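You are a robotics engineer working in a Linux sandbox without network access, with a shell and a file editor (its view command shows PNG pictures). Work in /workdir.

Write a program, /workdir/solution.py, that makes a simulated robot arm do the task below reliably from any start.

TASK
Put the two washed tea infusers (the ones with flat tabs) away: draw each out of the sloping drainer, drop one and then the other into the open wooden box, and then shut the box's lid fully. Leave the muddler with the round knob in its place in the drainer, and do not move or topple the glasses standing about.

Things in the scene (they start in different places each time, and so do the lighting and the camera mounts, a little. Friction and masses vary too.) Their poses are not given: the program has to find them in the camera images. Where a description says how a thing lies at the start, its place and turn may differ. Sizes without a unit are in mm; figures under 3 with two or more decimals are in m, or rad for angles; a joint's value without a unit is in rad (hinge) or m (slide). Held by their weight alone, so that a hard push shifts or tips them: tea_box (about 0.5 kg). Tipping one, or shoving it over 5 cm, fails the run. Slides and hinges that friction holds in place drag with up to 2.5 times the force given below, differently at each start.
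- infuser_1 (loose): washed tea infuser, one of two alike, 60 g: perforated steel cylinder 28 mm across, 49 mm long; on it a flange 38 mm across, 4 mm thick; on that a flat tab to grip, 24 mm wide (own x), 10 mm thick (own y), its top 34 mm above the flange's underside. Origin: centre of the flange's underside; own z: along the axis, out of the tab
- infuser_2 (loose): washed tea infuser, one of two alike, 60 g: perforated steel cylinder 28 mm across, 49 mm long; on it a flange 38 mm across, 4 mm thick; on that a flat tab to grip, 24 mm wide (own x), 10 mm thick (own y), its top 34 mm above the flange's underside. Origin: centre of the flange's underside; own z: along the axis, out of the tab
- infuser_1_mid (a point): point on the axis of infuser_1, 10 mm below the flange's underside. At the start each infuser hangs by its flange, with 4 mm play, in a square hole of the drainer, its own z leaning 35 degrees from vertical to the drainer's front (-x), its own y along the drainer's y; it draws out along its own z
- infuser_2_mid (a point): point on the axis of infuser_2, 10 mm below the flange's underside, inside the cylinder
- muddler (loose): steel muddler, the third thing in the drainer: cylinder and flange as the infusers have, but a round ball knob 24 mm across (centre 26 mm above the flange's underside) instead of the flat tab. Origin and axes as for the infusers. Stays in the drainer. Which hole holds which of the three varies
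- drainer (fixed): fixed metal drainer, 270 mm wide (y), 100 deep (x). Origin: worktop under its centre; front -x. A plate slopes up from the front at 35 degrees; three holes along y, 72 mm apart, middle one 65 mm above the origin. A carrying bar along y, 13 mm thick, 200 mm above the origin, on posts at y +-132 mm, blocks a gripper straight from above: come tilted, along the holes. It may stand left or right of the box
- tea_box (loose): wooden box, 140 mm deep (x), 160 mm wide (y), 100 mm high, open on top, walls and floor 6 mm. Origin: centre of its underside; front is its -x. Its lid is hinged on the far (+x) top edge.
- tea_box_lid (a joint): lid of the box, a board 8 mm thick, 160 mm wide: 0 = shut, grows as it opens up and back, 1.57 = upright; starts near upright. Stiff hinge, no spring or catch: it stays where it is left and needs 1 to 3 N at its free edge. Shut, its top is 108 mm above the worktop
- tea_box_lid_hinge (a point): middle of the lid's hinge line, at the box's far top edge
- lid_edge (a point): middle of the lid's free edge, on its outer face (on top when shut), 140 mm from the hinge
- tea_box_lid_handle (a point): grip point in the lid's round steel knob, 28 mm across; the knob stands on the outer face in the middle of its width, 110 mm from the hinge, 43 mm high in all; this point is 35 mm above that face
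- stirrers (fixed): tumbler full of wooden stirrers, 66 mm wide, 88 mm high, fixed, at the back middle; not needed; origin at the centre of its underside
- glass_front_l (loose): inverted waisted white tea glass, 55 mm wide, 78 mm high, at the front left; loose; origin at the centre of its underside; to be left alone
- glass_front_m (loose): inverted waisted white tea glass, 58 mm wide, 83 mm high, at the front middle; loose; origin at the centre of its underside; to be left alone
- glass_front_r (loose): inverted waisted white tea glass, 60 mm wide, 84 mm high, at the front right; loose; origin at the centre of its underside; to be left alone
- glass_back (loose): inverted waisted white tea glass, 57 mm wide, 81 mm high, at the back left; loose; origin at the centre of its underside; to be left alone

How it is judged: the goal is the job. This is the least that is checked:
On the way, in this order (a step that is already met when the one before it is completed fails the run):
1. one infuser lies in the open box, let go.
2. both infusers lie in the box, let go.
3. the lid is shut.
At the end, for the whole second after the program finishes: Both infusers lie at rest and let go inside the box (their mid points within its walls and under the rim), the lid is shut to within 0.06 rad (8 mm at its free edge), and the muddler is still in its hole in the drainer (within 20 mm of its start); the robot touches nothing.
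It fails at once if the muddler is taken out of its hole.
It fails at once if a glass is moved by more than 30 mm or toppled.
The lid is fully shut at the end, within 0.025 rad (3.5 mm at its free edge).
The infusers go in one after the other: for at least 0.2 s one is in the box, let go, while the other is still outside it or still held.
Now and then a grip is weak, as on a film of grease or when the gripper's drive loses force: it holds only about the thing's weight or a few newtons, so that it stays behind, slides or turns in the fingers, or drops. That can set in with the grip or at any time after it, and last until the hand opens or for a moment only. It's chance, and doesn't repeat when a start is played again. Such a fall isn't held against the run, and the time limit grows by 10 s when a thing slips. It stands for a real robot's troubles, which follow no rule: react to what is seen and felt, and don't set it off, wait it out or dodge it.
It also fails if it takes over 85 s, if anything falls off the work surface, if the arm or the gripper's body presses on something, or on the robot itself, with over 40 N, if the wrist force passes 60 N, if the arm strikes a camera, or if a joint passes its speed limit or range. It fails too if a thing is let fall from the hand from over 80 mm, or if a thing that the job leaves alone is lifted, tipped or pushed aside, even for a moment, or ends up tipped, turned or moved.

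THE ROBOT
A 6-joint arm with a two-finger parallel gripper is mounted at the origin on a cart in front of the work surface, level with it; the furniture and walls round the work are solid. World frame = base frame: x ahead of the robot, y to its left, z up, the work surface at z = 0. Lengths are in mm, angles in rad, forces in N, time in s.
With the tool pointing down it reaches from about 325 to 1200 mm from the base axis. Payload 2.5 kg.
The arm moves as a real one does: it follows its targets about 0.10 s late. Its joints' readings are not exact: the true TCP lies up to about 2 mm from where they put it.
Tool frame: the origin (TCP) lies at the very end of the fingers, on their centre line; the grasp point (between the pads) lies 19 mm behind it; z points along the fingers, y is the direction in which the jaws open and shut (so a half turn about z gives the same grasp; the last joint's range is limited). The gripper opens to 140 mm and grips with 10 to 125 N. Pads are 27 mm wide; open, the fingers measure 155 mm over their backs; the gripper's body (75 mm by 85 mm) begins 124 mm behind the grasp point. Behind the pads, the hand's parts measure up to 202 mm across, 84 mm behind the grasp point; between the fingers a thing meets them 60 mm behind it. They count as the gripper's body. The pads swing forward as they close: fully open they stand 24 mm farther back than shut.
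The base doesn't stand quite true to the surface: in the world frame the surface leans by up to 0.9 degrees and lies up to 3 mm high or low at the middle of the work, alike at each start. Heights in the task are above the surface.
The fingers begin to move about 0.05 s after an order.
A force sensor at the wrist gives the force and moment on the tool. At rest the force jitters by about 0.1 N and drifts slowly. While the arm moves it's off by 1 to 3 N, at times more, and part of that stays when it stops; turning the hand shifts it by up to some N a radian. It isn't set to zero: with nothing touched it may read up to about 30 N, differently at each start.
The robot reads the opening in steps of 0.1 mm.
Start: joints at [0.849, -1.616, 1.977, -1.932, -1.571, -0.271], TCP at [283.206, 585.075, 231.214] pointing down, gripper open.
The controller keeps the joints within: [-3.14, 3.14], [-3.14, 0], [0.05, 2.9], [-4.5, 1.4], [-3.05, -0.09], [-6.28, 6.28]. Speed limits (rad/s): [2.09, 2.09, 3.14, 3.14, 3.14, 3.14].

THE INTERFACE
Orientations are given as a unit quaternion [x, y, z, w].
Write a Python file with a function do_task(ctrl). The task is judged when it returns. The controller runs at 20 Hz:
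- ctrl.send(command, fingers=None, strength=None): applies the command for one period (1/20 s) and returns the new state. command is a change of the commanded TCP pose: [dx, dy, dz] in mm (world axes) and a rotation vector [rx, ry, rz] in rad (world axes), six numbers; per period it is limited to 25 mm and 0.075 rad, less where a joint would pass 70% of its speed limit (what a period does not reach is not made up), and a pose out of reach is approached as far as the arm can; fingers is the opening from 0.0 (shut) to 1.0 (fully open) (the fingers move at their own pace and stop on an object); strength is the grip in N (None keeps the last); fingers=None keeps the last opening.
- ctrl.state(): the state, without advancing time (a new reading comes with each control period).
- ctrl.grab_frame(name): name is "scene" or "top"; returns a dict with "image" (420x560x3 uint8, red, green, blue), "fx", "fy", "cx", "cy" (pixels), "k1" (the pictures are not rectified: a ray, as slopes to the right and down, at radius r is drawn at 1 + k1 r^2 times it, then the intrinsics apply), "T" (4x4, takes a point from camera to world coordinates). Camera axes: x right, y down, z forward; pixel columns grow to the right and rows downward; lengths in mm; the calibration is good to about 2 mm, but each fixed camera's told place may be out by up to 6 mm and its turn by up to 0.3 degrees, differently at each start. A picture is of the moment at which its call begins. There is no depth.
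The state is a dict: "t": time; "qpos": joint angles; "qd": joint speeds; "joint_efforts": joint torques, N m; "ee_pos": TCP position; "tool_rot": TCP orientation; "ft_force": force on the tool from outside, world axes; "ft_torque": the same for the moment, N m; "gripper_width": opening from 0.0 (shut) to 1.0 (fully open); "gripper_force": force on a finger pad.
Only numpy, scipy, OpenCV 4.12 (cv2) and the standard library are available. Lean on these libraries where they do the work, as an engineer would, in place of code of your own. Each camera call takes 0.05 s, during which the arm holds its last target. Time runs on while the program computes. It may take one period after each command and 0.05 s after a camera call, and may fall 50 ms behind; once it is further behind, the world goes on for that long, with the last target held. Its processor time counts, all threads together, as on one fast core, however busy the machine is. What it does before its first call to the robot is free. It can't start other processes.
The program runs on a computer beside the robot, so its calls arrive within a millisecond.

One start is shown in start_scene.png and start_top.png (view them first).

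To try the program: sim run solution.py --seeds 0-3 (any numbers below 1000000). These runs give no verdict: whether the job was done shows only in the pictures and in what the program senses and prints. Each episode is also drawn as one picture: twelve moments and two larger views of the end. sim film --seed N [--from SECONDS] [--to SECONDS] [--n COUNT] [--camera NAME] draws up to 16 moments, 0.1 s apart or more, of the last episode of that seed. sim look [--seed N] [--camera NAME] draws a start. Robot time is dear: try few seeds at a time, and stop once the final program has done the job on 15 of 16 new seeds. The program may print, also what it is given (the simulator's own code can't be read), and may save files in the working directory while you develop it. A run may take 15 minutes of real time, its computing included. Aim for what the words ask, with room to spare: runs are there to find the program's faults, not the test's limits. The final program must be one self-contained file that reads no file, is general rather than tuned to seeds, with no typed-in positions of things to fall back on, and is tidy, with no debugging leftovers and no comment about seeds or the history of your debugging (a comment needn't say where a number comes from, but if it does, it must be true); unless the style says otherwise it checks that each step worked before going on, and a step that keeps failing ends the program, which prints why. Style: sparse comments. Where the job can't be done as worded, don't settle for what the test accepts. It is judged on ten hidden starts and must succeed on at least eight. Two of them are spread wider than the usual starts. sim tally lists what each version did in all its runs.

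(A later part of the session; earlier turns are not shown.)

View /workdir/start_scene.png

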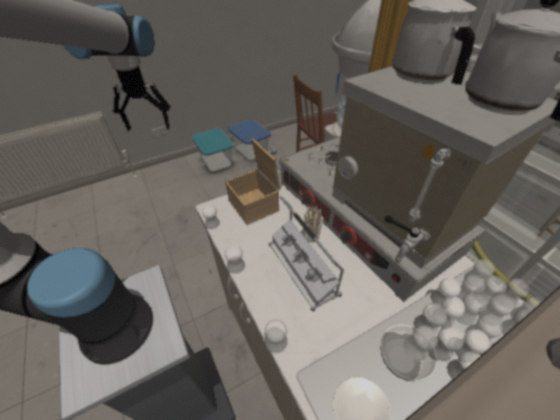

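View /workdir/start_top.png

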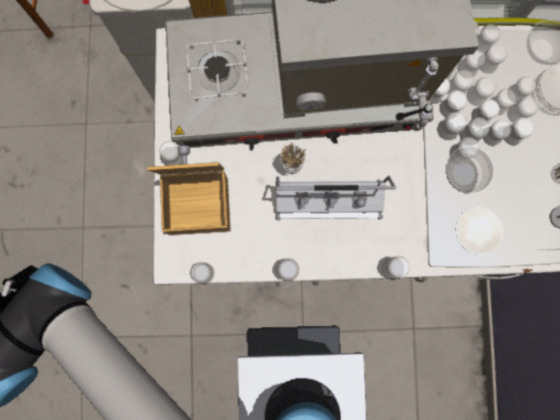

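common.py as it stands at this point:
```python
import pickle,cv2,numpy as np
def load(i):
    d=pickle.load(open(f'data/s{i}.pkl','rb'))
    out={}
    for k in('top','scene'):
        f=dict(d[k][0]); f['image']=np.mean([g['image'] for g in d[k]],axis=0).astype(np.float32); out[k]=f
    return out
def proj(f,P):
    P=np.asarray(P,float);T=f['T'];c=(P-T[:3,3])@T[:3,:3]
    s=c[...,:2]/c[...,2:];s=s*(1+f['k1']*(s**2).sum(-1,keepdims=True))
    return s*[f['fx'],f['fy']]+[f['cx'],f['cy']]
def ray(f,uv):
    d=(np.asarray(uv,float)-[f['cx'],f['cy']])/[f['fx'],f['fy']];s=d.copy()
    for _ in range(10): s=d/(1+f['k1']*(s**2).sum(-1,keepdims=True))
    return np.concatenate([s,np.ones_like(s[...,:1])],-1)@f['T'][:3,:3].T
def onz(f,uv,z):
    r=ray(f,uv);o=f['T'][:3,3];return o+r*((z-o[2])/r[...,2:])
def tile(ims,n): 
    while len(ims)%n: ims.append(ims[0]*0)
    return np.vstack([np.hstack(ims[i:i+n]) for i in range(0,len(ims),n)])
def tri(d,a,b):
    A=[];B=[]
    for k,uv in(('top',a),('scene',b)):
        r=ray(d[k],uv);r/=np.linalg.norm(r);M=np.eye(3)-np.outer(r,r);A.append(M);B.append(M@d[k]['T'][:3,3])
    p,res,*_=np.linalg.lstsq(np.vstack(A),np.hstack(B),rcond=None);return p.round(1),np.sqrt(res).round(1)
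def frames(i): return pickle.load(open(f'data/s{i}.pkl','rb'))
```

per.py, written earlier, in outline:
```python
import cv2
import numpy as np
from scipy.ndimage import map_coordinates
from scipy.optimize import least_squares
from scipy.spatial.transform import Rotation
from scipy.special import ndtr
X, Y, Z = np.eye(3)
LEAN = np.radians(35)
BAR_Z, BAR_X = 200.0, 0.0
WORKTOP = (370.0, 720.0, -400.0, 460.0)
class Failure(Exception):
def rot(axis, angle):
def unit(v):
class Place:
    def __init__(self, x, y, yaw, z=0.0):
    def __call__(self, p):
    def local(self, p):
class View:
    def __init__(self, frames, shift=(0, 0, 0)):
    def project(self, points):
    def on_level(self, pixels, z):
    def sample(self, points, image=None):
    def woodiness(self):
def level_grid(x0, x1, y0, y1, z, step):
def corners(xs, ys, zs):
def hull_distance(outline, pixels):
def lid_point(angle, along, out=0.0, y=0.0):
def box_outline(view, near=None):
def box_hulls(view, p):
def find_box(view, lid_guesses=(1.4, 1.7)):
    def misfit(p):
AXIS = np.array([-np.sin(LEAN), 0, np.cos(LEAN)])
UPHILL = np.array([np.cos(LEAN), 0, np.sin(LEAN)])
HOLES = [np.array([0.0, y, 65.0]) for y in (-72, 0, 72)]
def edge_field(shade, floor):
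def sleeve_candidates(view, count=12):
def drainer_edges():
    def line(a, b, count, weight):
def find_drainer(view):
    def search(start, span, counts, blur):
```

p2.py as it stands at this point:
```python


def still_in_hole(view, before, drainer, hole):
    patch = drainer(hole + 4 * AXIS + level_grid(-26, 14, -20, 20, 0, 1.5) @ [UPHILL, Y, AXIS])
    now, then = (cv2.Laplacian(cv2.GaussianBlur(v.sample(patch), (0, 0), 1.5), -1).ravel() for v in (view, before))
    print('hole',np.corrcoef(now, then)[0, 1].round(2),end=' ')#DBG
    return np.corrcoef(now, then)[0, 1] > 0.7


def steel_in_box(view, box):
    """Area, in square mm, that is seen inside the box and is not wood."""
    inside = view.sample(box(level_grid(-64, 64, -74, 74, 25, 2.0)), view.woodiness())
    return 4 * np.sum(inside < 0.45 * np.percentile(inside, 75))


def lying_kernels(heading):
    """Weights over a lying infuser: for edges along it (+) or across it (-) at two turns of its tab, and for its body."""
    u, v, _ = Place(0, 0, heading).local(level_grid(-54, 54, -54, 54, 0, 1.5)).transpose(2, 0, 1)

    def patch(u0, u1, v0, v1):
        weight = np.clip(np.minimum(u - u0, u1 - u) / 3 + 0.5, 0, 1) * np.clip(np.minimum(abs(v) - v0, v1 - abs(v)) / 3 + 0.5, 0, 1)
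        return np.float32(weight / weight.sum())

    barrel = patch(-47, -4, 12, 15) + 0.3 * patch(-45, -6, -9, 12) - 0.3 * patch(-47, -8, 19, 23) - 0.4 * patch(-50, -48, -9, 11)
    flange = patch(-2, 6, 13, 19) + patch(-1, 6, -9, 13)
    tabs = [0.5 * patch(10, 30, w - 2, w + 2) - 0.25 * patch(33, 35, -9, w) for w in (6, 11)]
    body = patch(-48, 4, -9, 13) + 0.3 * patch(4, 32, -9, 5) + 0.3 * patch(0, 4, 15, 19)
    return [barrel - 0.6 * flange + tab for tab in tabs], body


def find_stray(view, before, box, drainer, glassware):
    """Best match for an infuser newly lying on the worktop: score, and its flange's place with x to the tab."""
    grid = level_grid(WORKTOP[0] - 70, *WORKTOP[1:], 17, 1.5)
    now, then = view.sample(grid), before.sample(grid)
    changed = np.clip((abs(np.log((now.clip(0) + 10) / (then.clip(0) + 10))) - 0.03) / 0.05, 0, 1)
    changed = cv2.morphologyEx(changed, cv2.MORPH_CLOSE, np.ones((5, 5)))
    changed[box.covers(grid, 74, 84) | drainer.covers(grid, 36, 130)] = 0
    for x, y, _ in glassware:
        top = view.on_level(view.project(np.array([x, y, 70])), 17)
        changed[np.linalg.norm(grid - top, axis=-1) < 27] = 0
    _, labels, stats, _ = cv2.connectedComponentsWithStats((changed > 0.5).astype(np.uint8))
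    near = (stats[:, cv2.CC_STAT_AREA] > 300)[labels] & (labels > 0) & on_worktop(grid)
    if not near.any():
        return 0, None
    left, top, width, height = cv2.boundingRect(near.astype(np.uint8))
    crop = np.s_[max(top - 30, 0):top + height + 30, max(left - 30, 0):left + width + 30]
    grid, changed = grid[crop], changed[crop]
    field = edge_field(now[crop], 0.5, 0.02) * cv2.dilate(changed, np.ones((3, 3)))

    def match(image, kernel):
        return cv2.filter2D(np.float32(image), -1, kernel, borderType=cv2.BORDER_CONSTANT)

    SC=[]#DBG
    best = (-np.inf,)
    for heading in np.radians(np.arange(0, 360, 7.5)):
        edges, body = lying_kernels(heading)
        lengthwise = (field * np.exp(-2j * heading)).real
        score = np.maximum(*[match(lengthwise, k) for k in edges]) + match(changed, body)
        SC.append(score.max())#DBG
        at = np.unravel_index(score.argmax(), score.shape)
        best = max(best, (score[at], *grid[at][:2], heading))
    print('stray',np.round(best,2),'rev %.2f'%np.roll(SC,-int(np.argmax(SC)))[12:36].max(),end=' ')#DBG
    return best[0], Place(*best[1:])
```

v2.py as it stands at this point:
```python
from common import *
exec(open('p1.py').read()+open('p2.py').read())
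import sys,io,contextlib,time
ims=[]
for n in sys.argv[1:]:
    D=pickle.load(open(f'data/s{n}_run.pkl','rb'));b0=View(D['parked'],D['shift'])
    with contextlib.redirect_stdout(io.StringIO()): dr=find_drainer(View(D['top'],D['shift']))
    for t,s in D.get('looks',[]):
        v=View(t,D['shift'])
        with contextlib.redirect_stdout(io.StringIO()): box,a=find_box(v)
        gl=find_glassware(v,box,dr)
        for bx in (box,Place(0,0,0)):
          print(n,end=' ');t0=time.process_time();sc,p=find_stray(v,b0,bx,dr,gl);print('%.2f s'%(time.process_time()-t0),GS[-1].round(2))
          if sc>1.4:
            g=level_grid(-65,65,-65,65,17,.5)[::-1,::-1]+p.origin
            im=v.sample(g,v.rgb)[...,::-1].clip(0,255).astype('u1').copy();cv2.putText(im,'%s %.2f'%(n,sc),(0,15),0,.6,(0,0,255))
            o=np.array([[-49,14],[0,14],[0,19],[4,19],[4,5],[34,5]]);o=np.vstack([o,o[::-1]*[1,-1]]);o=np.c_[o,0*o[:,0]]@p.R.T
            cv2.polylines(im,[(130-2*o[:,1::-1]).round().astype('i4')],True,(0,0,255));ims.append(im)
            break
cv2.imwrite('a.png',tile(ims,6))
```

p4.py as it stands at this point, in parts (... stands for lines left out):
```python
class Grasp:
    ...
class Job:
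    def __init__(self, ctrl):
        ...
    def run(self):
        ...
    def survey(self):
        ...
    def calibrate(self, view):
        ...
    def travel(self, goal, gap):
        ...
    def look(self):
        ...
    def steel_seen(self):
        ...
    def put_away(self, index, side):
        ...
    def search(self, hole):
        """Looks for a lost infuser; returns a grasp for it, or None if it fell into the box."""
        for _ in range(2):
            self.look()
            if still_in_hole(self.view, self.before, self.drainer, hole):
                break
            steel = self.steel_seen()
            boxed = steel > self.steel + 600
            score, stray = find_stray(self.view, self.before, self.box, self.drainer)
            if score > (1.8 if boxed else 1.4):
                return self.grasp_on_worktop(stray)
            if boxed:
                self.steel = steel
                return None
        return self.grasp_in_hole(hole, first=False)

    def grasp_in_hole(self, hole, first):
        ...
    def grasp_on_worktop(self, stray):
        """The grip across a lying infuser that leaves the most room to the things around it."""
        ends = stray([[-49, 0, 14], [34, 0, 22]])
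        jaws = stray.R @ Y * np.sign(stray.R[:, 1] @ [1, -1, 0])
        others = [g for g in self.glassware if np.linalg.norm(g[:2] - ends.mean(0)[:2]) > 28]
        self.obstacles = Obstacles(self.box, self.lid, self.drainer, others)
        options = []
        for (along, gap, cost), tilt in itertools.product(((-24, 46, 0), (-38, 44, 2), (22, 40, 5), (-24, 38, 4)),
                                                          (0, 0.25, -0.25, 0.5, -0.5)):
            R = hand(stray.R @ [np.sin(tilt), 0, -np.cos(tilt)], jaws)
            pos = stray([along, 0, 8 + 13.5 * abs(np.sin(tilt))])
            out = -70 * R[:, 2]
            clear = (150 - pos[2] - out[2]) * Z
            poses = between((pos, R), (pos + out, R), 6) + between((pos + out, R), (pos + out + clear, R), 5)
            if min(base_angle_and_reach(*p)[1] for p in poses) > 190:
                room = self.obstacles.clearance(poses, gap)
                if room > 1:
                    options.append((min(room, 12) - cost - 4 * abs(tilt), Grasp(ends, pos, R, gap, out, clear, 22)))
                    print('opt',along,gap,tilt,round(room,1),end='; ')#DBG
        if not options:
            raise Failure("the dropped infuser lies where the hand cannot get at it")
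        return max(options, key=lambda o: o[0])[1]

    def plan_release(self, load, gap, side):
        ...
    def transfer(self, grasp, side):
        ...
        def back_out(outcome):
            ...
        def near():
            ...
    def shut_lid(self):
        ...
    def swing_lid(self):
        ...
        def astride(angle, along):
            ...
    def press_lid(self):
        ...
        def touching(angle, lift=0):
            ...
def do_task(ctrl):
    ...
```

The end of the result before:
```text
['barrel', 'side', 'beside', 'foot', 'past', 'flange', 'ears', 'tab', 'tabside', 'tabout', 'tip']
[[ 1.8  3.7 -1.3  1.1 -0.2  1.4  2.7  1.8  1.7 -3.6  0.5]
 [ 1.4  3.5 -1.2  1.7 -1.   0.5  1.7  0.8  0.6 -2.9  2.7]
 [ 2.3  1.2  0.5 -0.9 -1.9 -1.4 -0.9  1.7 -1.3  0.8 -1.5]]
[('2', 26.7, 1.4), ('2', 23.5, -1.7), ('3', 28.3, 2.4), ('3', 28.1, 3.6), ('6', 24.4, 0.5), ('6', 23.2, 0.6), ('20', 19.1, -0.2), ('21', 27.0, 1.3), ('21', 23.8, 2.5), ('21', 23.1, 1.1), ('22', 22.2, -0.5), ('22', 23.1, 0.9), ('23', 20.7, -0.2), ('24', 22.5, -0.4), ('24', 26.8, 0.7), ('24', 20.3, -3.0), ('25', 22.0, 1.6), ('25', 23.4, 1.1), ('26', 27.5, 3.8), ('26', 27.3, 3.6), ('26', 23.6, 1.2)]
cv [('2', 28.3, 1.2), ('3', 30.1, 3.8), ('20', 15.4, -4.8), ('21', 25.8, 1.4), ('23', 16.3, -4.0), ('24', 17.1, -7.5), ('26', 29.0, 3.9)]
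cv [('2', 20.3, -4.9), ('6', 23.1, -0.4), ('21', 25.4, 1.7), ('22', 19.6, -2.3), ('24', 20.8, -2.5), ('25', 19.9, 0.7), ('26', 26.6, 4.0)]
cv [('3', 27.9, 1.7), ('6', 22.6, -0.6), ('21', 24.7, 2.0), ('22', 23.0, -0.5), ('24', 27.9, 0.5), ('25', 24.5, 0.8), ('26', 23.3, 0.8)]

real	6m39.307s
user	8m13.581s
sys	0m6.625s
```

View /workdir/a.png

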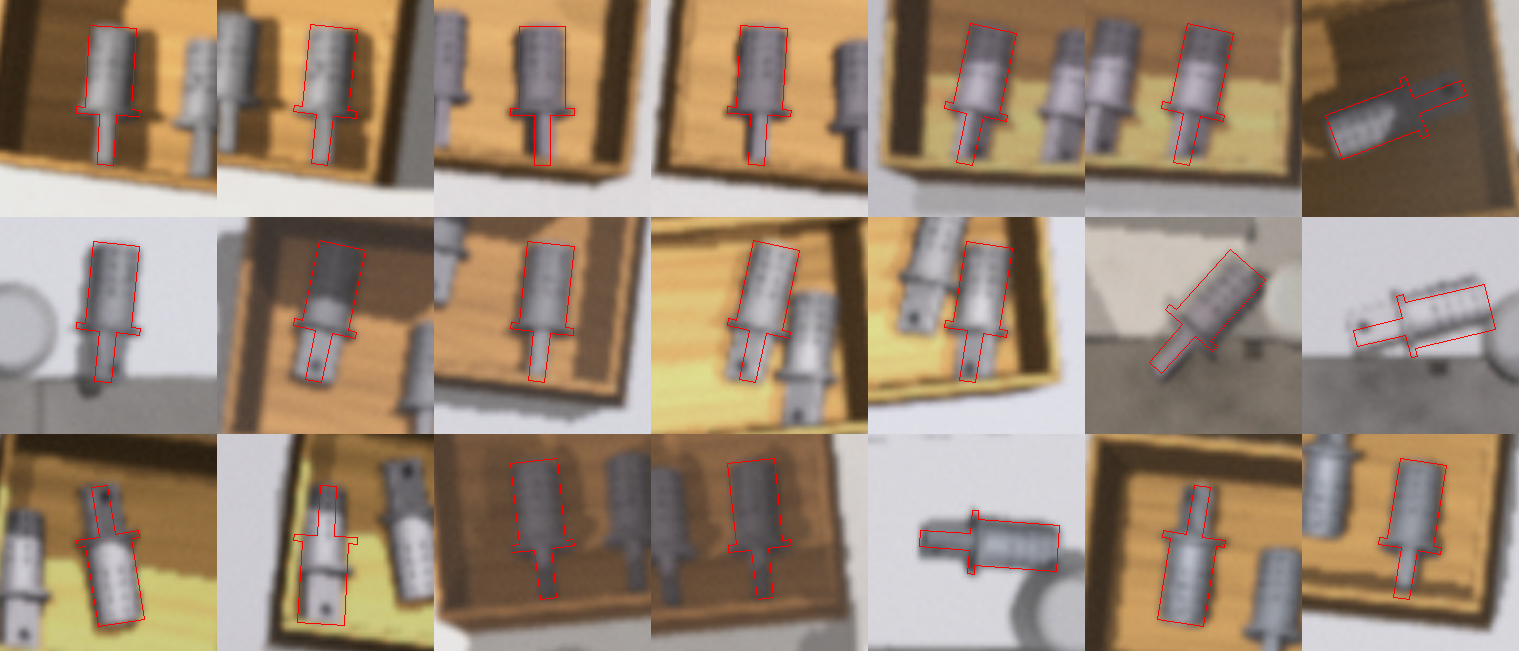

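```bash
cd /workdir; python3 - <<'E'
s=open('/workdir/p2.py').read()
a=s.index("def lying_kernels");b=s.index("def find_stray")
s=s[:a]+'''def lying_kernels(heading):
    """Weights over a lying infuser for: changed pixels, edges of any kind, edges along it."""
    u, v, _ = Place(0, 0, heading).local(level_grid(-57, 57, -57, 57, 0, 1.5)).transpose(2, 0, 1)
    patches = [  # range along the axis, range from the axis, weights
        (-47, -4, -9, 12, (1.8, 1.4, 2.3)), (-47, -4, 12, 15, (3.7, 3.5, 1.2)),  # cylinder, its sides
        (-47, -8, 18, 22, (-1.3, -1.2, 0.5)), (12, 34, 16, 21, (-3.6, -2.9, 0.8)),  # beside cylinder and tab
        (-50, -48, -9, 11, (1.1, 1.7, -0.9)), (-55, -52, -9, 11, (-0.2, -1.0, -1.9)),  # foot, beyond it
        (-1, 5, -9, 13, (1.4, 0.5, -2.0)), (-1, 5, 14, 19, (2.7, 1.7, -1.2)),  # flange, its rim
        (9, 31, -9, 6, (1.8, 0.8, 1.2)), (9, 31, 6, 12, (1.7, 0.6, -0.6)), (32, 36, -9, 6, (0.5, 2.7, -1.5))]  # tab
    kernels = 0
    for u0, u1, v0, v1, weights in patches:
        along, across = np.minimum(u - u0, u1 - u), np.minimum(abs(v) - v0, v1 - abs(v))
        patch = np.clip(along / 3 + 0.5, 0, 1) * np.clip(across / 3 + 0.5, 0, 1)
        kernels += np.multiply.outer(weights, patch / patch.sum())
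    return np.float32(kernels)


'''+s[b:]
a=s.index("    _, labels, stats")
s=s[:a]+'''    _, labels, stats, centres = cv2.connectedComponentsWithStats((changed > 0.5).astype(np.uint8))
    field = edge_field(now, 0.5, 0.015) * cv2.dilate(changed, np.ones((3, 3)))
    area = np.bincount(labels[on_worktop(grid) & (changed > 0.5)], minlength=len(stats))
    crops = [np.s_[max(top - 15, 0):top + height + 15, max(left - 15, 0):left + width + 15]
             for left, top, width, height, _ in stats[[i for i in np.argsort(-area)[:3] if area[i] > 250]]]
    best = (0, 0, 0, 0)
    for heading in np.radians(np.arange(0, 360, 7.5)) if crops else ():
        kernels = lying_kernels(heading)
        for crop in crops:
            layers = changed[crop], abs(field[crop]), (field[crop] * np.exp(-2j * heading)).real
            score = sum(cv2.filter2D(np.float32(a), -1, k, borderType=cv2.BORDER_CONSTANT) for a, k in zip(layers, kernels))
            best = max(best, (score.max(), *grid[crop][np.unravel_index(score.argmax(), score.shape)][:2], heading))
    print('stray',np.round(best,2),end=' ')#DBG
    return best[0], Place(*best[1:])
'''
s=s.replace("_, labels, stats, centres = cv2.connectedComponentsWithStats((ch","_, labels, stats, _ = cv2.connectedComponentsWithStats((ch")
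s=s.replace("changed[box.covers(grid, 74, 84) |","changed[box.covers(grid, 74, 84) | box.covers(grid - 90 * box.R[:, 0], 60, 84) |")
open('/workdir/p2.py','w').write(s)
E
sed -i 's/for bx in (box,Place(0,0,0))/for bx in (box,)/; s/sc>1.4/sc>10/' v2.py; OMP_NUM_THREADS=1 OPENBLAS_NUM_THREADS=1 python3 v2.py 2 3 6 20 21 22 23 24 25 26
```

View /workdir/a.png

```text
2 stray [ 11.34 703.   180.5    4.97] 1.94 s [0.82 0.79 0.75 0.63 0.55 0.45 0.43 0.39 0.31]
3 stray [  8.72 704.5   66.5    1.57] 0.92 s [0.85 0.71 0.67 0.66 0.63]
6 stray [0 0 0 0] 0.13 s [0.82 0.64 0.64 0.58 0.41]
20 stray [0 0 0 0] 0.12 s [0.68 0.61 0.59 0.5  0.48 0.39 0.38 0.35]
20 stray [0 0 0 0] 0.12 s [0.67 0.61 0.59 0.5  0.47 0.39 0.38 0.35]
21 stray [ 26.97 370.   -55.     3.01] 1.09 s [0.77 0.66 0.63 0.55 0.54 0.37 0.37 0.34 0.33]
21 stray [0 0 0 0] 0.12 s [0.79 0.66 0.63 0.55 0.54 0.37 0.36 0.35 0.34]
22 stray [  12.55  581.5  -278.5     2.75] 1.04 s [0.84 0.63 0.6  0.57 0.57]
22 stray [  12.97  581.5  -278.5     2.75] 2.78 s [0.84 0.63 0.61 0.58 0.57]
23 stray [ 20.83 346.    87.5    2.49] 2.87 s [0.71 0.52 0.52 0.51 0.5  0.44 0.37]
24 stray [ 22.52 356.5   72.5    1.83] 3.23 s [0.7  0.65 0.61 0.6  0.45 0.37]
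24 stray [ 13.46 703.   114.5    4.97] 3.08 s [0.77 0.65 0.61 0.6  0.46 0.38]
25 stray [  10.92  452.5  -101.5     3.14] 1.76 s [0.56 0.54 0.5  0.48 0.47 0.44 0.44 0.35 0.35 0.35 0.34 0.34 0.33 0.32
 0.31 0.31]
25 stray [  12.42  451.   -167.5     3.14] 2.52 s [0.56 0.53 0.5  0.48 0.46 0.44 0.37 0.36 0.36 0.36 0.35 0.34 0.34 0.32]
26 stray [  27.75  400.   -209.5     1.57] 1.39 s [0.82 0.7  0.64 0.56 0.56 0.31]
26 stray [  14.04  358.   -244.      3.53] 1.13 s [0.81 0.7  0.63 0.61 0.55 0.32 0.3 ]
```

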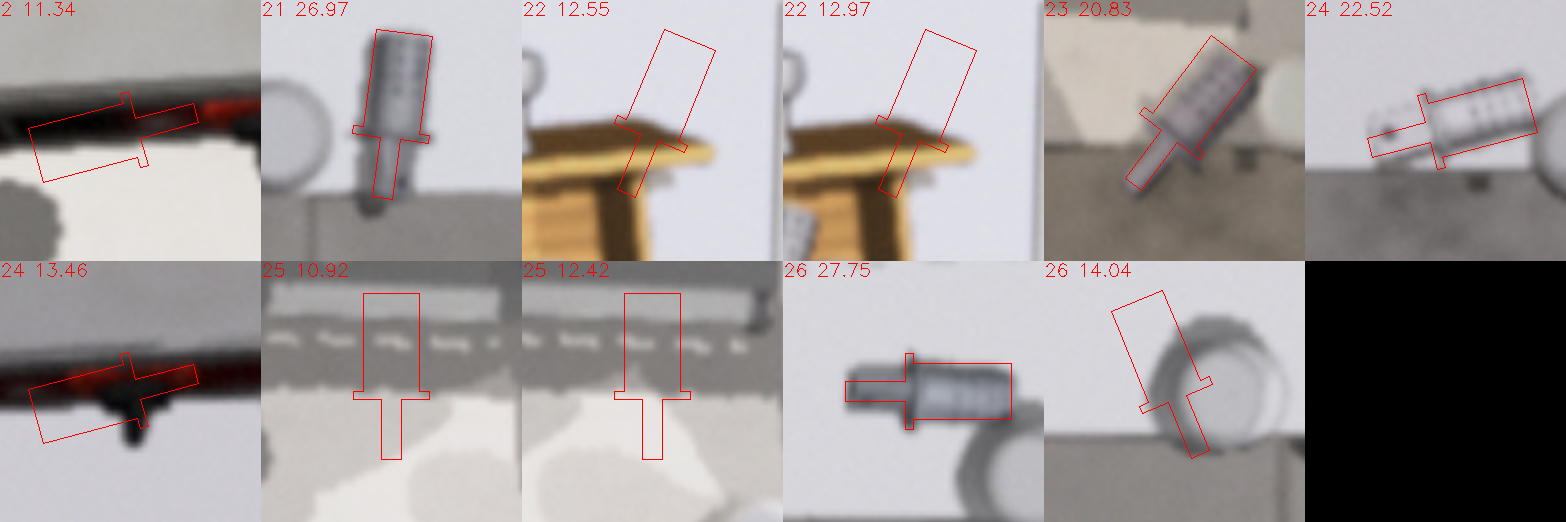

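```bash
cd /workdir; python3 - <<'E'
s=open('/workdir/p4.py').read()
s=s.replace('''            score, stray = find_stray(self.view, self.before, self.box, self.drainer)
            if score > (1.8 if boxed else 1.4):''','''            self.glassware = find_glassware(self.view, self.box, self.drainer)
            score, stray = find_stray(self.view, self.before, self.box, self.drainer, self.glassware)
            if score > (20 if boxed else 16):''')
s=s.replace('''        self.obstacles = Obstacles(self.box, self.lid, self.drainer, others)
''','''        self.obstacles = Obstacles(self.box, self.lid, self.drainer, others)
''')
open('/workdir/p4.py','w').write(s)
E
cat > dry.py <<'E'
import os;os.environ['OPENBLAS_NUM_THREADS']='1'
from common import *
import per,sys,io,contextlib,time
S=pickle.load(open('set.pkl','rb'))
exec(''.join(open(f'p{i}.py').read() for i in(1,2,3,4)));DUMP={}
np.set_printoptions(suppress=True,precision=2,linewidth=200)
def q5(pos,R):
    a,_=base_angle_and_reach(pos,R);return -np.arccos(-R[:,2]@[-np.sin(a),np.cos(a),0])
class Fake:
    def __init__(s): s.p=PARK.copy();s.R=hand(-Z,[1,-1,0]);s.g=32;s.t=0;s.log=[];s.obj=9
    def state(s): return dict(t=s.t,ee_pos=s.p,tool_rot=Rotation.from_matrix(s.R).as_quat(),ft_force=s.f(),gripper_width=s.g/140)
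    def f(s): return np.zeros(3)
    def send(s,c,f=None,st=None):
        assert np.linalg.norm(c[:3])<25.01 and np.linalg.norm(c[3:])<.0751,c
        s.p=s.p+c[:3];s.R=rot(c[3:],1)@s.R;s.t+=.05
        if f is not None:s.g=max(f*140,s.obj)
        s.log.append((s.p,s.R,s.g));return s.state()
rng=np.random.default_rng(int(sys.argv[1]));res=[]
for s,v,dr,b,a in S[int(sys.argv[1])::4]:
    if s in(116,158):continue
    v.__class__=View;dr.__class__=b.__class__=Place
    c=Fake();j=Job(c);j.box,j.lid,j.drainer=b,a,dr;j.glassware=find_glassware(v,b,dr);j.obstacles=Obstacles(b,a,dr,j.glassware)
    side=-np.sign(b.local(dr.origin)[1]);out=[];t0=time.process_time()
    def run(f):
        n=len(c.log)
        try:
            with contextlib.redirect_stdout(io.StringIO()): f()
        except (Failure,AssertionError) as e: out.append(repr(e)[:50]);c.p,c.R=PARK.copy(),j.park[1];j.arm=Arm(c);return
        L=c.log[n:];cl=min(j.obstacles.clearance([(p,R)],g) for p,R,g in L if p[2]>125 or not dr.covers(p,60,100))
        q=np.array([base_angle_and_reach(p,R) for p,R,g in L])
        out.append('%2d/%d/%.1f'%(cl,q[:,1].min(),abs(np.diff(q[:,0])).max()*20))
    run(lambda:j.arm.go([(np.array([450,rng.uniform(-60,220),290]),hand([0,-1,-.5],X))]))
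    for k in rng.permutation(3)[:2]:
        run(lambda:j.transfer(j.grasp_in_hole(HOLES[k],True),side));side=-side
    run(lambda:j.travel(j.park,32))
    run(lambda:j.travel((b(lid_point(a,172,4,38)),b.tilted(np.pi/2-a,[np.sin(a),0,np.cos(a)])),42))
    out.append('lid %d'%min(base_angle_and_reach(b(lid_point(.93,r,o,38)),b.tilted(np.pi/2-.93,[.8,0,.6]))[1] for r,o in((168,4),(120,4))))
    t1=time.process_time()-t0
    run(lambda:j.travel(j.park,32))
    while 1:
        st=Place(*dr([rng.uniform(-150,-75),rng.uniform(-130,130),0])[:2],rng.uniform(0,6.28));P=st(lattice((-49,0,34),(0,),(17,)))
        if st.origin[0]>355 and np.linalg.norm(j.obstacles.points[:,None]-P,axis=-1).min()>16 and not b.covers(P,80,90).any() and all(np.linalg.norm(g[:2]-P[:,:2],axis=1).min()>40 for g in j.glassware):break
    c.obj=28;run(lambda:j.transfer(j.grasp_on_worktop(st),side))
    print(s,out)
E
for i in 0 1 2 3; do timeout 1500 python3 dry.py $i > dry$i.log 2>&1 & done; wait; cat dry?.log
```

```text
0 ['40/539/0.1', '20/254/1.1', '21/251/1.3', '40/399/0.5', '32/539/0.3', 'lid 373', '32/539/0.3', '11/289/1.2']
4 ['40/539/0.0', '21/274/1.2', '21/281/1.1', '40/365/0.7', '32/539/0.5', 'lid 343', '32/539/0.5', ' 5/295/1.0']
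8 ['40/539/0.1', '21/298/1.2', '17/271/1.2', '36/372/0.8', '31/539/0.5', 'lid 335', '31/539/0.5', "Failure('no clear way to [532. 165. 140.]')"]
100 ['40/539/0.1', '21/270/1.2', '21/275/1.2', '40/347/0.9', '32/539/0.5', 'lid 300', '32/539/0.5', '11/276/1.1']
104 ['40/539/0.0', '21/294/1.2', '21/311/1.2', '40/391/0.6', '31/539/0.4', 'lid 369', '31/539/0.4', '11/328/1.2']
108 ['40/539/0.1', '21/315/1.2', '21/297/1.2', '40/369/0.7', '32/539/0.4', 'lid 337', '32/539/0.4', ' 4/356/1.0']
112 ['28/539/0.1', '21/289/1.2', '21/258/1.2', '40/335/0.4', '31/539/0.4', 'lid 323', '31/539/0.4', '11/261/1.1']
120 ['40/539/0.1', '21/306/1.3', '21/328/1.3', '40/412/0.5', '32/539/0.3', 'lid 394', '32/539/0.3', '11/325/1.1']
124 ['40/539/0.1', '21/226/1.1', '21/244/1.2', '40/369/1.2', '32/513/0.9', 'lid 312', '32/513/0.9', '11/282/1.1']
128 ['40/539/0.1', '20/245/1.2', '22/236/1.1', '40/412/1.2', '31/518/0.8', 'lid 354', '31/518/0.8', ' 1/338/0.8']
132 ['40/539/0.1', '21/317/1.2', '21/316/1.2', '40/390/1.2', '31/499/0.9', 'lid 335', '31/499/0.9', '11/381/0.7']
136 ['40/539/0.1', '19/305/1.2', '21/264/1.2', '40/397/0.4', '31/539/0.3', 'lid 390', '31/539/0.3', '11/262/1.3']
140 ['40/539/0.2', '21/275/1.2', '21/284/1.3', '40/394/0.4', '31/539/0.4', 'lid 386', '31/539/0.4', "Failure('the dropped infuser lies where the hand c"]
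144 ['40/539/0.2', '20/297/1.2', '21/272/1.2', '27/361/1.2', '32/482/1.0', 'lid 306', '32/482/1.0', ' 1/319/0.9']
148 ['40/539/0.1', '19/248/1.2', '21/300/1.3', '24/382/1.1', '31/530/0.8', 'lid 319', '31/530/0.8', ' 4/308/1.0']
152 ['40/539/0.1', '18/315/1.2', '21/288/1.1', '30/372/1.2', '32/486/0.9', 'lid 312', '32/486/0.9', ' 8/355/1.2']
156 ['40/539/0.1', '19/294/1.1', '21/271/1.2', '40/381/1.2', '31/493/1.0', 'lid 332', '31/493/1.0', '10/217/1.0']
160 ['40/539/0.1', '19/227/0.8', '21/232/1.1', '27/377/1.2', '31/488/0.9', 'lid 315', '31/488/0.9', '10/278/1.1']
164 ['34/507/0.2', '19/250/1.2', '21/222/1.2', '40/308/0.8', '32/528/0.7', 'lid 280', '32/528/0.7', '11/235/1.2']
168 ['40/539/0.1', '21/319/1.3', '21/318/1.2', '40/389/0.4', '31/539/0.3', 'lid 378', '31/539/0.3', '11/351/1.1']
172 ['40/506/0.2', '22/300/0.9', '22/327/1.2', '40/396/1.1', '31/519/0.8', 'lid 334', '31/519/0.8', '10/226/1.1']
176 ['40/525/0.2', '19/295/1.1', '21/260/1.2', '40/356/0.8', '32/535/0.6', 'lid 319', '32/535/0.6', '11/276/1.2']
180 ['40/539/0.0', '18/292/1.2', '21/233/1.2', '30/378/1.2', '32/474/1.1', 'lid 331', '32/474/1.1', "Failure('the dropped infuser lies where the hand c"]
184 ['40/539/0.1', '19/283/1.2', '21/277/1.2', '40/356/0.6', '31/539/0.5', 'lid 335', '31/539/0.5', '10/284/1.0']
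188 ['40/538/0.1', '19/242/1.1', '17/251/1.1', '34/403/1.1', '31/523/0.8', 'lid 342', '31/523/0.8', '11/286/1.2']
192 ['40/539/0.1', '21/290/1.2', '21/277/1.2', '40/348/0.7', '32/539/0.5', 'lid 318', '32/539/0.5', ' 4/394/0.9']
196 ['40/539/0.1', '19/229/0.8', '19/218/0.9', '37/392/1.2', '31/511/0.9', 'lid 330', '31/511/0.9', "Failure('the dropped infuser lies where the hand c"]
200 ['40/539/0.1', '21/261/1.2', '21/256/1.2', '40/391/0.3', '31/539/0.3', 'lid 386', '31/539/0.3', ' 5/314/1.1']
204 ['40/539/0.1', '19/245/1.1', '21/252/1.2', '40/390/0.5', '31/539/0.4', 'lid 377', '31/539/0.4', '11/216/1.3']
208 ['40/539/0.0', '21/308/1.1', '21/325/1.2', '40/411/0.5', '31/539/0.3', 'lid 379', '31/539/0.3', ' 4/346/0.9']
212 ['40/539/0.1', '20/274/1.0', '21/282/0.7', '40/410/1.2', '31/512/0.9', 'lid 350', '31/512/0.9', '11/310/0.9']
216 ['40/539/0.1', '21/325/1.2', '21/288/1.2', '40/405/0.5', '31/539/0.3', 'lid 388', '31/539/0.3', '11/321/1.2']
1 ['40/539/0.1', '19/288/0.7', '21/282/0.9', '31/384/1.2', '31/515/0.9', 'lid 327', '31/515/0.9', '11/316/0.7']
5 ['40/539/0.1', '19/302/1.2', '21/290/1.2', '40/365/1.2', '31/519/0.9', 'lid 304', '31/519/0.9', '11/299/1.1']
9 ['40/539/0.1', '21/328/1.2', '21/314/1.2', '40/382/1.2', '32/532/0.8', 'lid 324', '32/532/0.8', ' 6/314/1.0']
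101 ['40/534/0.1', '20/293/1.2', '21/303/1.2', '34/371/1.2', '31/489/0.9', 'lid 311', '31/489/0.9', ' 7/338/1.2']
105 ['40/539/0.0', '19/318/1.1', '21/267/1.2', '40/379/0.8', '32/539/0.5', 'lid 336', '32/539/0.5', '11/281/1.2']
109 ['40/539/0.1', '20/241/1.2', '21/231/1.3', '32/320/1.3', '32/519/0.9', 'lid 268', '32/519/0.9', ' 9/191/1.0']
113 ['40/539/0.1', '21/332/1.3', '21/320/1.2', '40/383/0.5', '32/539/0.4', 'lid 369', '32/539/0.4', '11/426/1.1']
117 ['40/539/0.1', '20/273/1.2', '19/274/1.2', '39/402/0.6', '31/539/0.4', 'lid 374', '31/539/0.4', '12/329/1.1']
121 ['40/539/0.1', '21/322/1.3', '21/314/1.2', '40/390/0.3', '32/539/0.3', 'lid 382', '32/539/0.3', '11/325/1.3']
125 ['40/507/0.2', '19/297/1.3', '21/277/1.2', '37/394/0.6', '31/539/0.3', 'lid 365', '31/539/0.3', ' 5/258/1.1']
129 ['40/539/0.1', '18/295/1.2', '21/257/1.0', '40/352/1.2', '31/519/0.9', 'lid 294', '31/519/0.9', '11/254/0.9']
133 ['40/539/0.1', '18/290/1.2', '21/238/1.3', '40/370/0.6', '32/539/0.4', 'lid 338', '32/539/0.4', '11/251/1.2']
137 ['40/522/0.2', '18/255/1.3', '22/279/1.3', '40/396/0.5', '31/539/0.4', 'lid 378', '31/539/0.4', '11/277/1.2']
141 ['40/539/0.1', '18/277/1.3', '22/286/1.3', '37/359/1.1', '31/515/0.8', 'lid 296', '31/514/0.8', ' 7/206/1.2']
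145 ['40/539/0.1', '21/275/1.2', '21/288/1.2', '40/360/0.7', '32/535/0.5', 'lid 326', '32/535/0.5', ' 3/308/0.6']
149 ['40/539/0.1', '20/247/1.3', '21/255/1.3', '40/360/0.7', '31/539/0.4', 'lid 327', '31/539/0.4', '11/219/0.7']
153 ['40/539/0.2', '20/307/1.2', '21/288/1.2', '40/377/0.6', '31/539/0.4', 'lid 351', '31/539/0.4', '11/253/1.3']
157 ['40/539/0.1', '19/299/1.2', '22/277/1.2', '34/358/1.2', '31/517/0.9', 'lid 298', '31/517/0.9', '11/290/1.0']
161 ['40/539/0.0', '19/253/1.2', '21/287/1.2', '40/363/1.2', '32/513/0.9', 'lid 304', '32/513/0.9', '11/271/0.8']
165 ['40/539/0.1', '19/311/1.2', '21/326/1.2', '40/387/0.7', '31/539/0.4', 'lid 349', '31/539/0.4', '11/318/1.0']
169 ['40/523/0.2', '21/334/1.3', '21/333/1.2', '40/392/0.6', '31/539/0.3', 'lid 368', '31/539/0.3', '11/349/1.1']
173 ['40/519/0.2', '20/258/1.1', '21/247/1.2', '35/330/1.3', '31/501/1.0', 'lid 274', '31/501/1.0', '11/220/1.2']
177 ['40/539/0.1', '20/267/1.1', '21/304/1.2', '25/384/1.2', '31/509/0.9', 'lid 329', '31/509/0.9', '11/369/1.0']
181 ['40/539/0.0', '18/253/1.3', '21/244/1.3', '40/409/0.4', '32/539/0.3', 'lid 396', '32/539/0.3', '11/299/1.2']
185 ['40/539/0.1', '20/246/1.2', '21/244/1.2', '40/376/0.6', '32/539/0.4', 'lid 354', '32/539/0.4', '11/295/1.0']
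189 ['40/539/0.1', '21/259/1.2', '21/295/1.2', '40/385/0.6', '31/539/0.5', 'lid 367', '31/539/0.5', '11/296/1.2']
193 ['40/539/0.1', '18/247/1.2', '22/278/1.2', '24/387/1.2', '31/492/0.9', 'lid 328', '31/492/0.9', ' 7/242/1.3']
197 ['40/525/0.2', '19/299/1.2', '21/268/1.3', '40/358/0.5', '32/539/0.5', 'lid 349', '32/539/0.5', "Failure('the dropped infuser lies where the hand c"]
201 ['40/504/0.2', '18/268/1.3', '21/256/1.3', '40/357/0.6', '32/539/0.4', 'lid 337', '32/539/0.4', ' 1/339/0.9']
205 ['40/539/0.1', '19/265/1.2', '21/289/1.2', '40/359/0.8', '31/539/0.6', 'lid 331', '31/539/0.6', '11/305/1.2']
209 ['40/539/0.1', '20/226/1.1', '21/247/1.1', '40/361/1.2', '32/506/0.9', 'lid 306', '32/506/0.9', '12/304/1.1']
213 ['40/501/0.2', '18/240/1.0', '22/251/1.1', '40/365/1.2', '32/522/0.9', 'lid 304', '32/522/0.9', '11/271/1.2']
217 ['40/539/0.1', '20/312/1.2', '21/283/1.2', '40/364/0.8', '32/539/0.5', 'lid 319', '32/539/0.5', '11/287/1.2']
2 ['40/539/0.1', '21/285/1.2', '21/286/1.3', '40/369/0.3', '32/539/0.4', 'lid 368', '32/539/0.4', ' 1/357/1.0']
6 ['40/522/0.2', '21/335/1.2', '21/333/1.2', '40/399/0.5', '31/539/0.3', 'lid 383', '31/539/0.3', '10/359/1.3']
10 ['40/539/0.2', '20/254/1.2', '21/270/1.2', '40/385/0.7', '32/539/0.4', 'lid 348', '32/539/0.4', '10/321/1.2']
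102 ['40/539/0.1', '20/299/1.2', '21/262/1.2', '40/370/0.8', '32/539/0.5', 'lid 332', '32/539/0.5', '11/273/1.2']
106 ['40/539/0.1', '21/291/0.9', '21/295/1.2', '36/365/1.2', '31/517/0.9', 'lid 303', '31/517/0.9', '11/371/0.8']
110 ['40/539/0.1', '19/228/1.2', '21/248/1.2', '39/369/1.2', '31/531/0.8', 'lid 307', '31/531/0.8', '11/276/1.2']
114 ['40/539/0.2', '19/285/1.2', '21/260/1.0', '40/366/1.2', '32/505/0.9', 'lid 310', '32/505/0.9', '11/289/1.1']
118 ['40/490/0.2', '19/302/1.2', '21/295/1.3', '40/366/1.2', '32/522/0.8', 'lid 305', '32/522/0.8', '11/301/0.9']
122 ['40/539/0.1', '22/282/1.3', '21/292/1.3', '40/373/0.5', '32/539/0.4', 'lid 360', '32/539/0.4', '11/331/1.1']
126 ['40/539/0.1', '18/295/1.2', '21/266/1.2', '40/368/0.7', '32/539/0.5', 'lid 326', '32/539/0.5', ' 7/347/1.2']
130 ['40/539/0.2', '21/293/0.9', '21/303/1.2', '27/372/1.2', '31/516/0.9', 'lid 312', '31/516/0.9', '12/329/0.8']
134 ['40/539/0.1', '21/235/1.1', '21/247/1.2', '23/388/1.2', '31/517/0.9', 'lid 330', '31/517/0.9', ' 3/296/1.0']
138 ['38/539/0.1', '19/263/1.1', '21/239/1.2', '40/320/0.9', '32/528/0.7', 'lid 286', '32/528/0.7', '11/386/1.1']
142 ['40/539/0.1', '18/289/1.2', '21/265/0.7', '33/365/1.1', '32/505/0.9', 'lid 303', '32/505/0.9', '11/273/0.9']
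146 ['40/539/0.1', '21/289/1.1', '21/282/1.1', '39/353/1.0', '32/506/0.7', 'lid 297', '32/506/0.7', '10/360/1.1']
150 ['40/539/0.1', '18/260/1.3', '21/248/1.3', '40/377/0.4', '32/539/0.4', 'lid 369', '32/539/0.4', ' 1/342/0.6']
154 ['40/539/0.0', '21/274/1.1', '21/254/1.1', '40/331/0.9', '31/539/0.5', 'lid 292', '31/539/0.5', ' 9/301/0.9']
162 ['40/539/0.1', '20/279/1.1', '21/300/1.2', '40/371/1.2', '31/522/0.9', 'lid 312', '31/522/0.9', '11/311/1.1']
166 ['40/539/0.1', '21/288/0.8', '21/301/1.1', '27/369/1.2', '31/489/0.9', 'lid 307', '31/489/0.9', '10/319/1.2']
170 ['40/524/0.2', '21/316/0.9', '21/308/0.7', '40/384/1.1', '31/524/0.8', 'lid 325', '31/524/0.8', '12/274/0.7']
174 ['40/539/0.1', '19/230/1.0', '21/265/1.2', '35/377/1.2', '31/498/1.0', 'lid 323', '31/498/1.0', '11/297/1.0']
178 ['40/539/0.1', '19/257/1.1', '21/267/1.2', '23/378/1.2', '32/524/0.8', 'lid 319', '32/524/0.8', ' 6/350/1.1']
182 ['30/501/0.2', '20/219/1.3', '21/208/1.2', '40/305/1.3', '32/456/1.1', 'lid 0', '32/456/1.1', '10/240/0.6']
186 ['40/539/0.1', '19/299/1.3', '21/274/1.3', '40/386/0.5', '31/539/0.3', 'lid 369', '31/539/0.3', '11/272/1.2']
190 ['40/539/0.1', '19/250/1.3', '21/288/1.3', '40/387/0.5', '32/539/0.4', 'lid 376', '32/539/0.4', '11/193/1.1']
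194 ['40/533/0.1', '21/229/1.2', '21/233/1.3', '40/407/0.5', '31/539/0.3', 'lid 391', '31/539/0.3', '11/316/1.2']
198 ['40/539/0.0', '21/306/1.2', '21/301/1.2', '40/377/0.4', '32/539/0.4', 'lid 367', '32/539/0.4', '11/335/1.1']
202 ['40/539/0.1', '21/318/1.3', '21/327/1.2', '40/391/0.5', '31/539/0.3', 'lid 365', '31/539/0.3', '11/341/1.0']
206 ['40/539/0.0', '20/261/1.3', '21/239/1.2', '40/366/0.5', '32/539/0.3', 'lid 340', '32/539/0.3', '11/286/1.2']
210 ['40/539/0.1', '19/318/1.2', '21/299/1.2', '40/391/1.2', '31/498/0.9', 'lid 338', '31/498/0.9', '11/379/0.7']
214 ['28/539/0.1', '18/233/1.2', '21/209/1.3', '40/299/0.9', '32/535/0.7', 'lid 266', '32/535/0.7', '11/213/1.1']
218 ['40/539/0.0', '21/326/1.2', '21/324/1.2', '40/394/0.4', '32/539/0.3', 'lid 386', '32/539/0.3', '11/328/1.0']
3 ['40/508/0.2', '19/239/0.8', '21/251/1.1', '37/364/1.2', '32/500/0.9', 'lid 304', '32/500/0.9', '11/305/1.0']
7 ['40/539/0.1', '20/300/1.2', '21/270/1.1', '33/354/1.2', '32/510/0.9', 'lid 302', '32/510/0.9', "Failure('the dropped infuser lies where the hand c"]
11 ['40/539/0.1', '20/267/1.2', '21/288/1.3', '40/385/0.5', '32/539/0.4', 'lid 374', '32/539/0.4', '11/296/1.1']
103 ['40/509/0.2', '19/226/1.0', '21/232/1.1', '40/361/1.2', '31/518/0.9', 'lid 308', '31/518/0.9', '11/277/1.2']
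107 ['40/539/0.1', '22/306/1.2', '21/291/1.2', '40/359/0.8', '32/539/0.5', 'lid 314', '32/539/0.5', '11/294/1.0']
111 ['40/539/0.1', '18/274/1.2', '21/302/1.2', '40/368/0.8', '32/539/0.5', 'lid 321', '32/539/0.5', '10/278/1.2']
115 ['40/539/0.1', '18/271/1.1', '21/256/1.1', '40/336/1.2', '31/526/0.9', 'lid 278', '31/526/0.9', '11/226/1.2']
119 ['40/539/0.1', '21/307/1.3', '21/285/1.3', '40/374/0.5', '31/539/0.5', 'lid 359', '31/539/0.5', '11/293/1.1']
123 ['40/539/0.0', '19/277/1.2', '21/305/1.2', '40/378/1.2', '31/509/0.9', 'lid 321', '31/509/0.9', "Failure('the dropped infuser lies where the hand c"]
127 ['40/539/0.1', '18/297/1.1', '21/288/1.1', '40/357/0.9', '32/539/0.6', 'lid 305', '32/539/0.6', '11/258/1.1']
131 ['40/539/0.1', '21/287/1.2', '21/273/1.0', '40/345/0.9', '32/539/0.6', 'lid 299', '32/539/0.6', '11/248/1.0']
135 ['40/512/0.2', '20/257/1.2', '21/298/1.2', '40/399/0.6', '31/539/0.4', 'lid 373', '31/539/0.4', '11/327/1.1']
139 ['40/539/0.1', '21/283/1.2', '22/282/1.3', '40/376/0.4', '31/539/0.4', 'lid 367', '31/539/0.4', '11/353/1.2']
143 ['40/539/0.1', '20/278/1.2', '21/261/1.2', '40/372/0.7', '31/539/0.5', 'lid 348', '31/539/0.5', '11/275/1.2']
147 ['40/517/0.2', '20/235/1.1', '21/231/0.9', '30/364/1.2', '31/483/1.0', 'lid 311', '31/483/1.0', '11/235/1.2']
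151 ['40/521/0.2', '18/249/1.0', '21/257/0.8', '27/425/1.2', '31/496/0.9', 'lid 368', '31/496/0.9', "Failure('no clear way to [ 558. -245.  134.]')"]
155 ['40/539/0.0', '21/313/1.2', '21/330/1.2', '40/390/0.7', '31/539/0.4', 'lid 354', '31/539/0.4', '11/230/1.1']
159 ['40/539/0.1', '19/319/1.2', '21/268/1.1', '40/374/1.2', '31/490/1.0', 'lid 329', '31/490/1.0', '11/298/1.1']
163 ['40/539/0.1', '18/259/1.3', '21/302/1.3', '40/412/0.4', '32/539/0.4', 'lid 404', '32/539/0.4', '11/280/0.8']
167 ['40/539/0.1', '21/277/1.2', '21/266/1.2', '40/340/1.0', '32/530/0.7', 'lid 290', '32/530/0.6', ' 6/243/1.2']
171 ['40/539/0.2', '20/252/1.1', '21/278/1.3', '40/396/0.5', '31/539/0.3', 'lid 378', '31/539/0.3', '11/320/1.3']
175 ['40/539/0.1', '18/234/1.1', '22/276/1.2', '40/359/1.2', '31/512/0.9', 'lid 300', '31/512/0.9', '10/334/1.1']
179 ['40/539/0.1', '21/285/1.1', '21/272/1.1', '40/344/0.9', '32/537/0.6', 'lid 297', '32/537/0.6', '11/245/1.1']
183 ['40/539/0.1', '20/301/1.1', '21/299/1.2', '40/369/1.2', '32/518/0.9', 'lid 310', '32/518/0.9', '11/308/1.1']
187 ['40/536/0.1', '20/252/1.2', '21/270/1.2', '40/407/0.6', '32/539/0.4', 'lid 391', '32/539/0.4', ' 7/316/1.2']
191 ['40/539/0.1', '19/304/1.2', '21/292/1.2', '30/391/1.2', '31/509/0.9', 'lid 336', '31/509/0.9', '11/319/1.1']
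195 ['40/539/0.2', '19/272/1.3', '21/288/1.2', '40/357/0.7', '31/539/0.5', 'lid 326', '31/539/0.5', ' 6/259/1.3']
199 ['40/539/0.1', '21/336/1.3', '22/332/1.2', '40/419/0.3', '31/539/0.2', 'lid 417', '31/539/0.2', "Failure('no clear way to [520. 282. 144.]')"]
203 ['40/539/0.1', '21/279/1.2', '21/254/1.1', '40/331/0.8', '31/539/0.6', 'lid 300', '31/539/0.6', '11/255/1.0']
207 ['40/539/0.1', '21/281/1.2', '21/293/1.2', '40/361/0.5', '31/539/0.4', 'lid 344', '31/539/0.4', '11/258/1.3']
211 ['40/539/0.1', '21/277/1.3', '21/257/1.2', '40/401/0.5', '32/539/0.3', 'lid 382', '32/539/0.3', '11/288/1.2']
215 ['40/539/0.2', '21/302/1.0', '21/315/1.2', '40/378/0.7', '32/539/0.4', 'lid 350', '32/539/0.4', '11/330/1.0']
219 ['40/539/0.0', '21/324/1.1', '21/313/1.0', '40/377/1.1', '31/525/0.8', 'lid 315', '31/525/0.8', '11/312/1.0']
```

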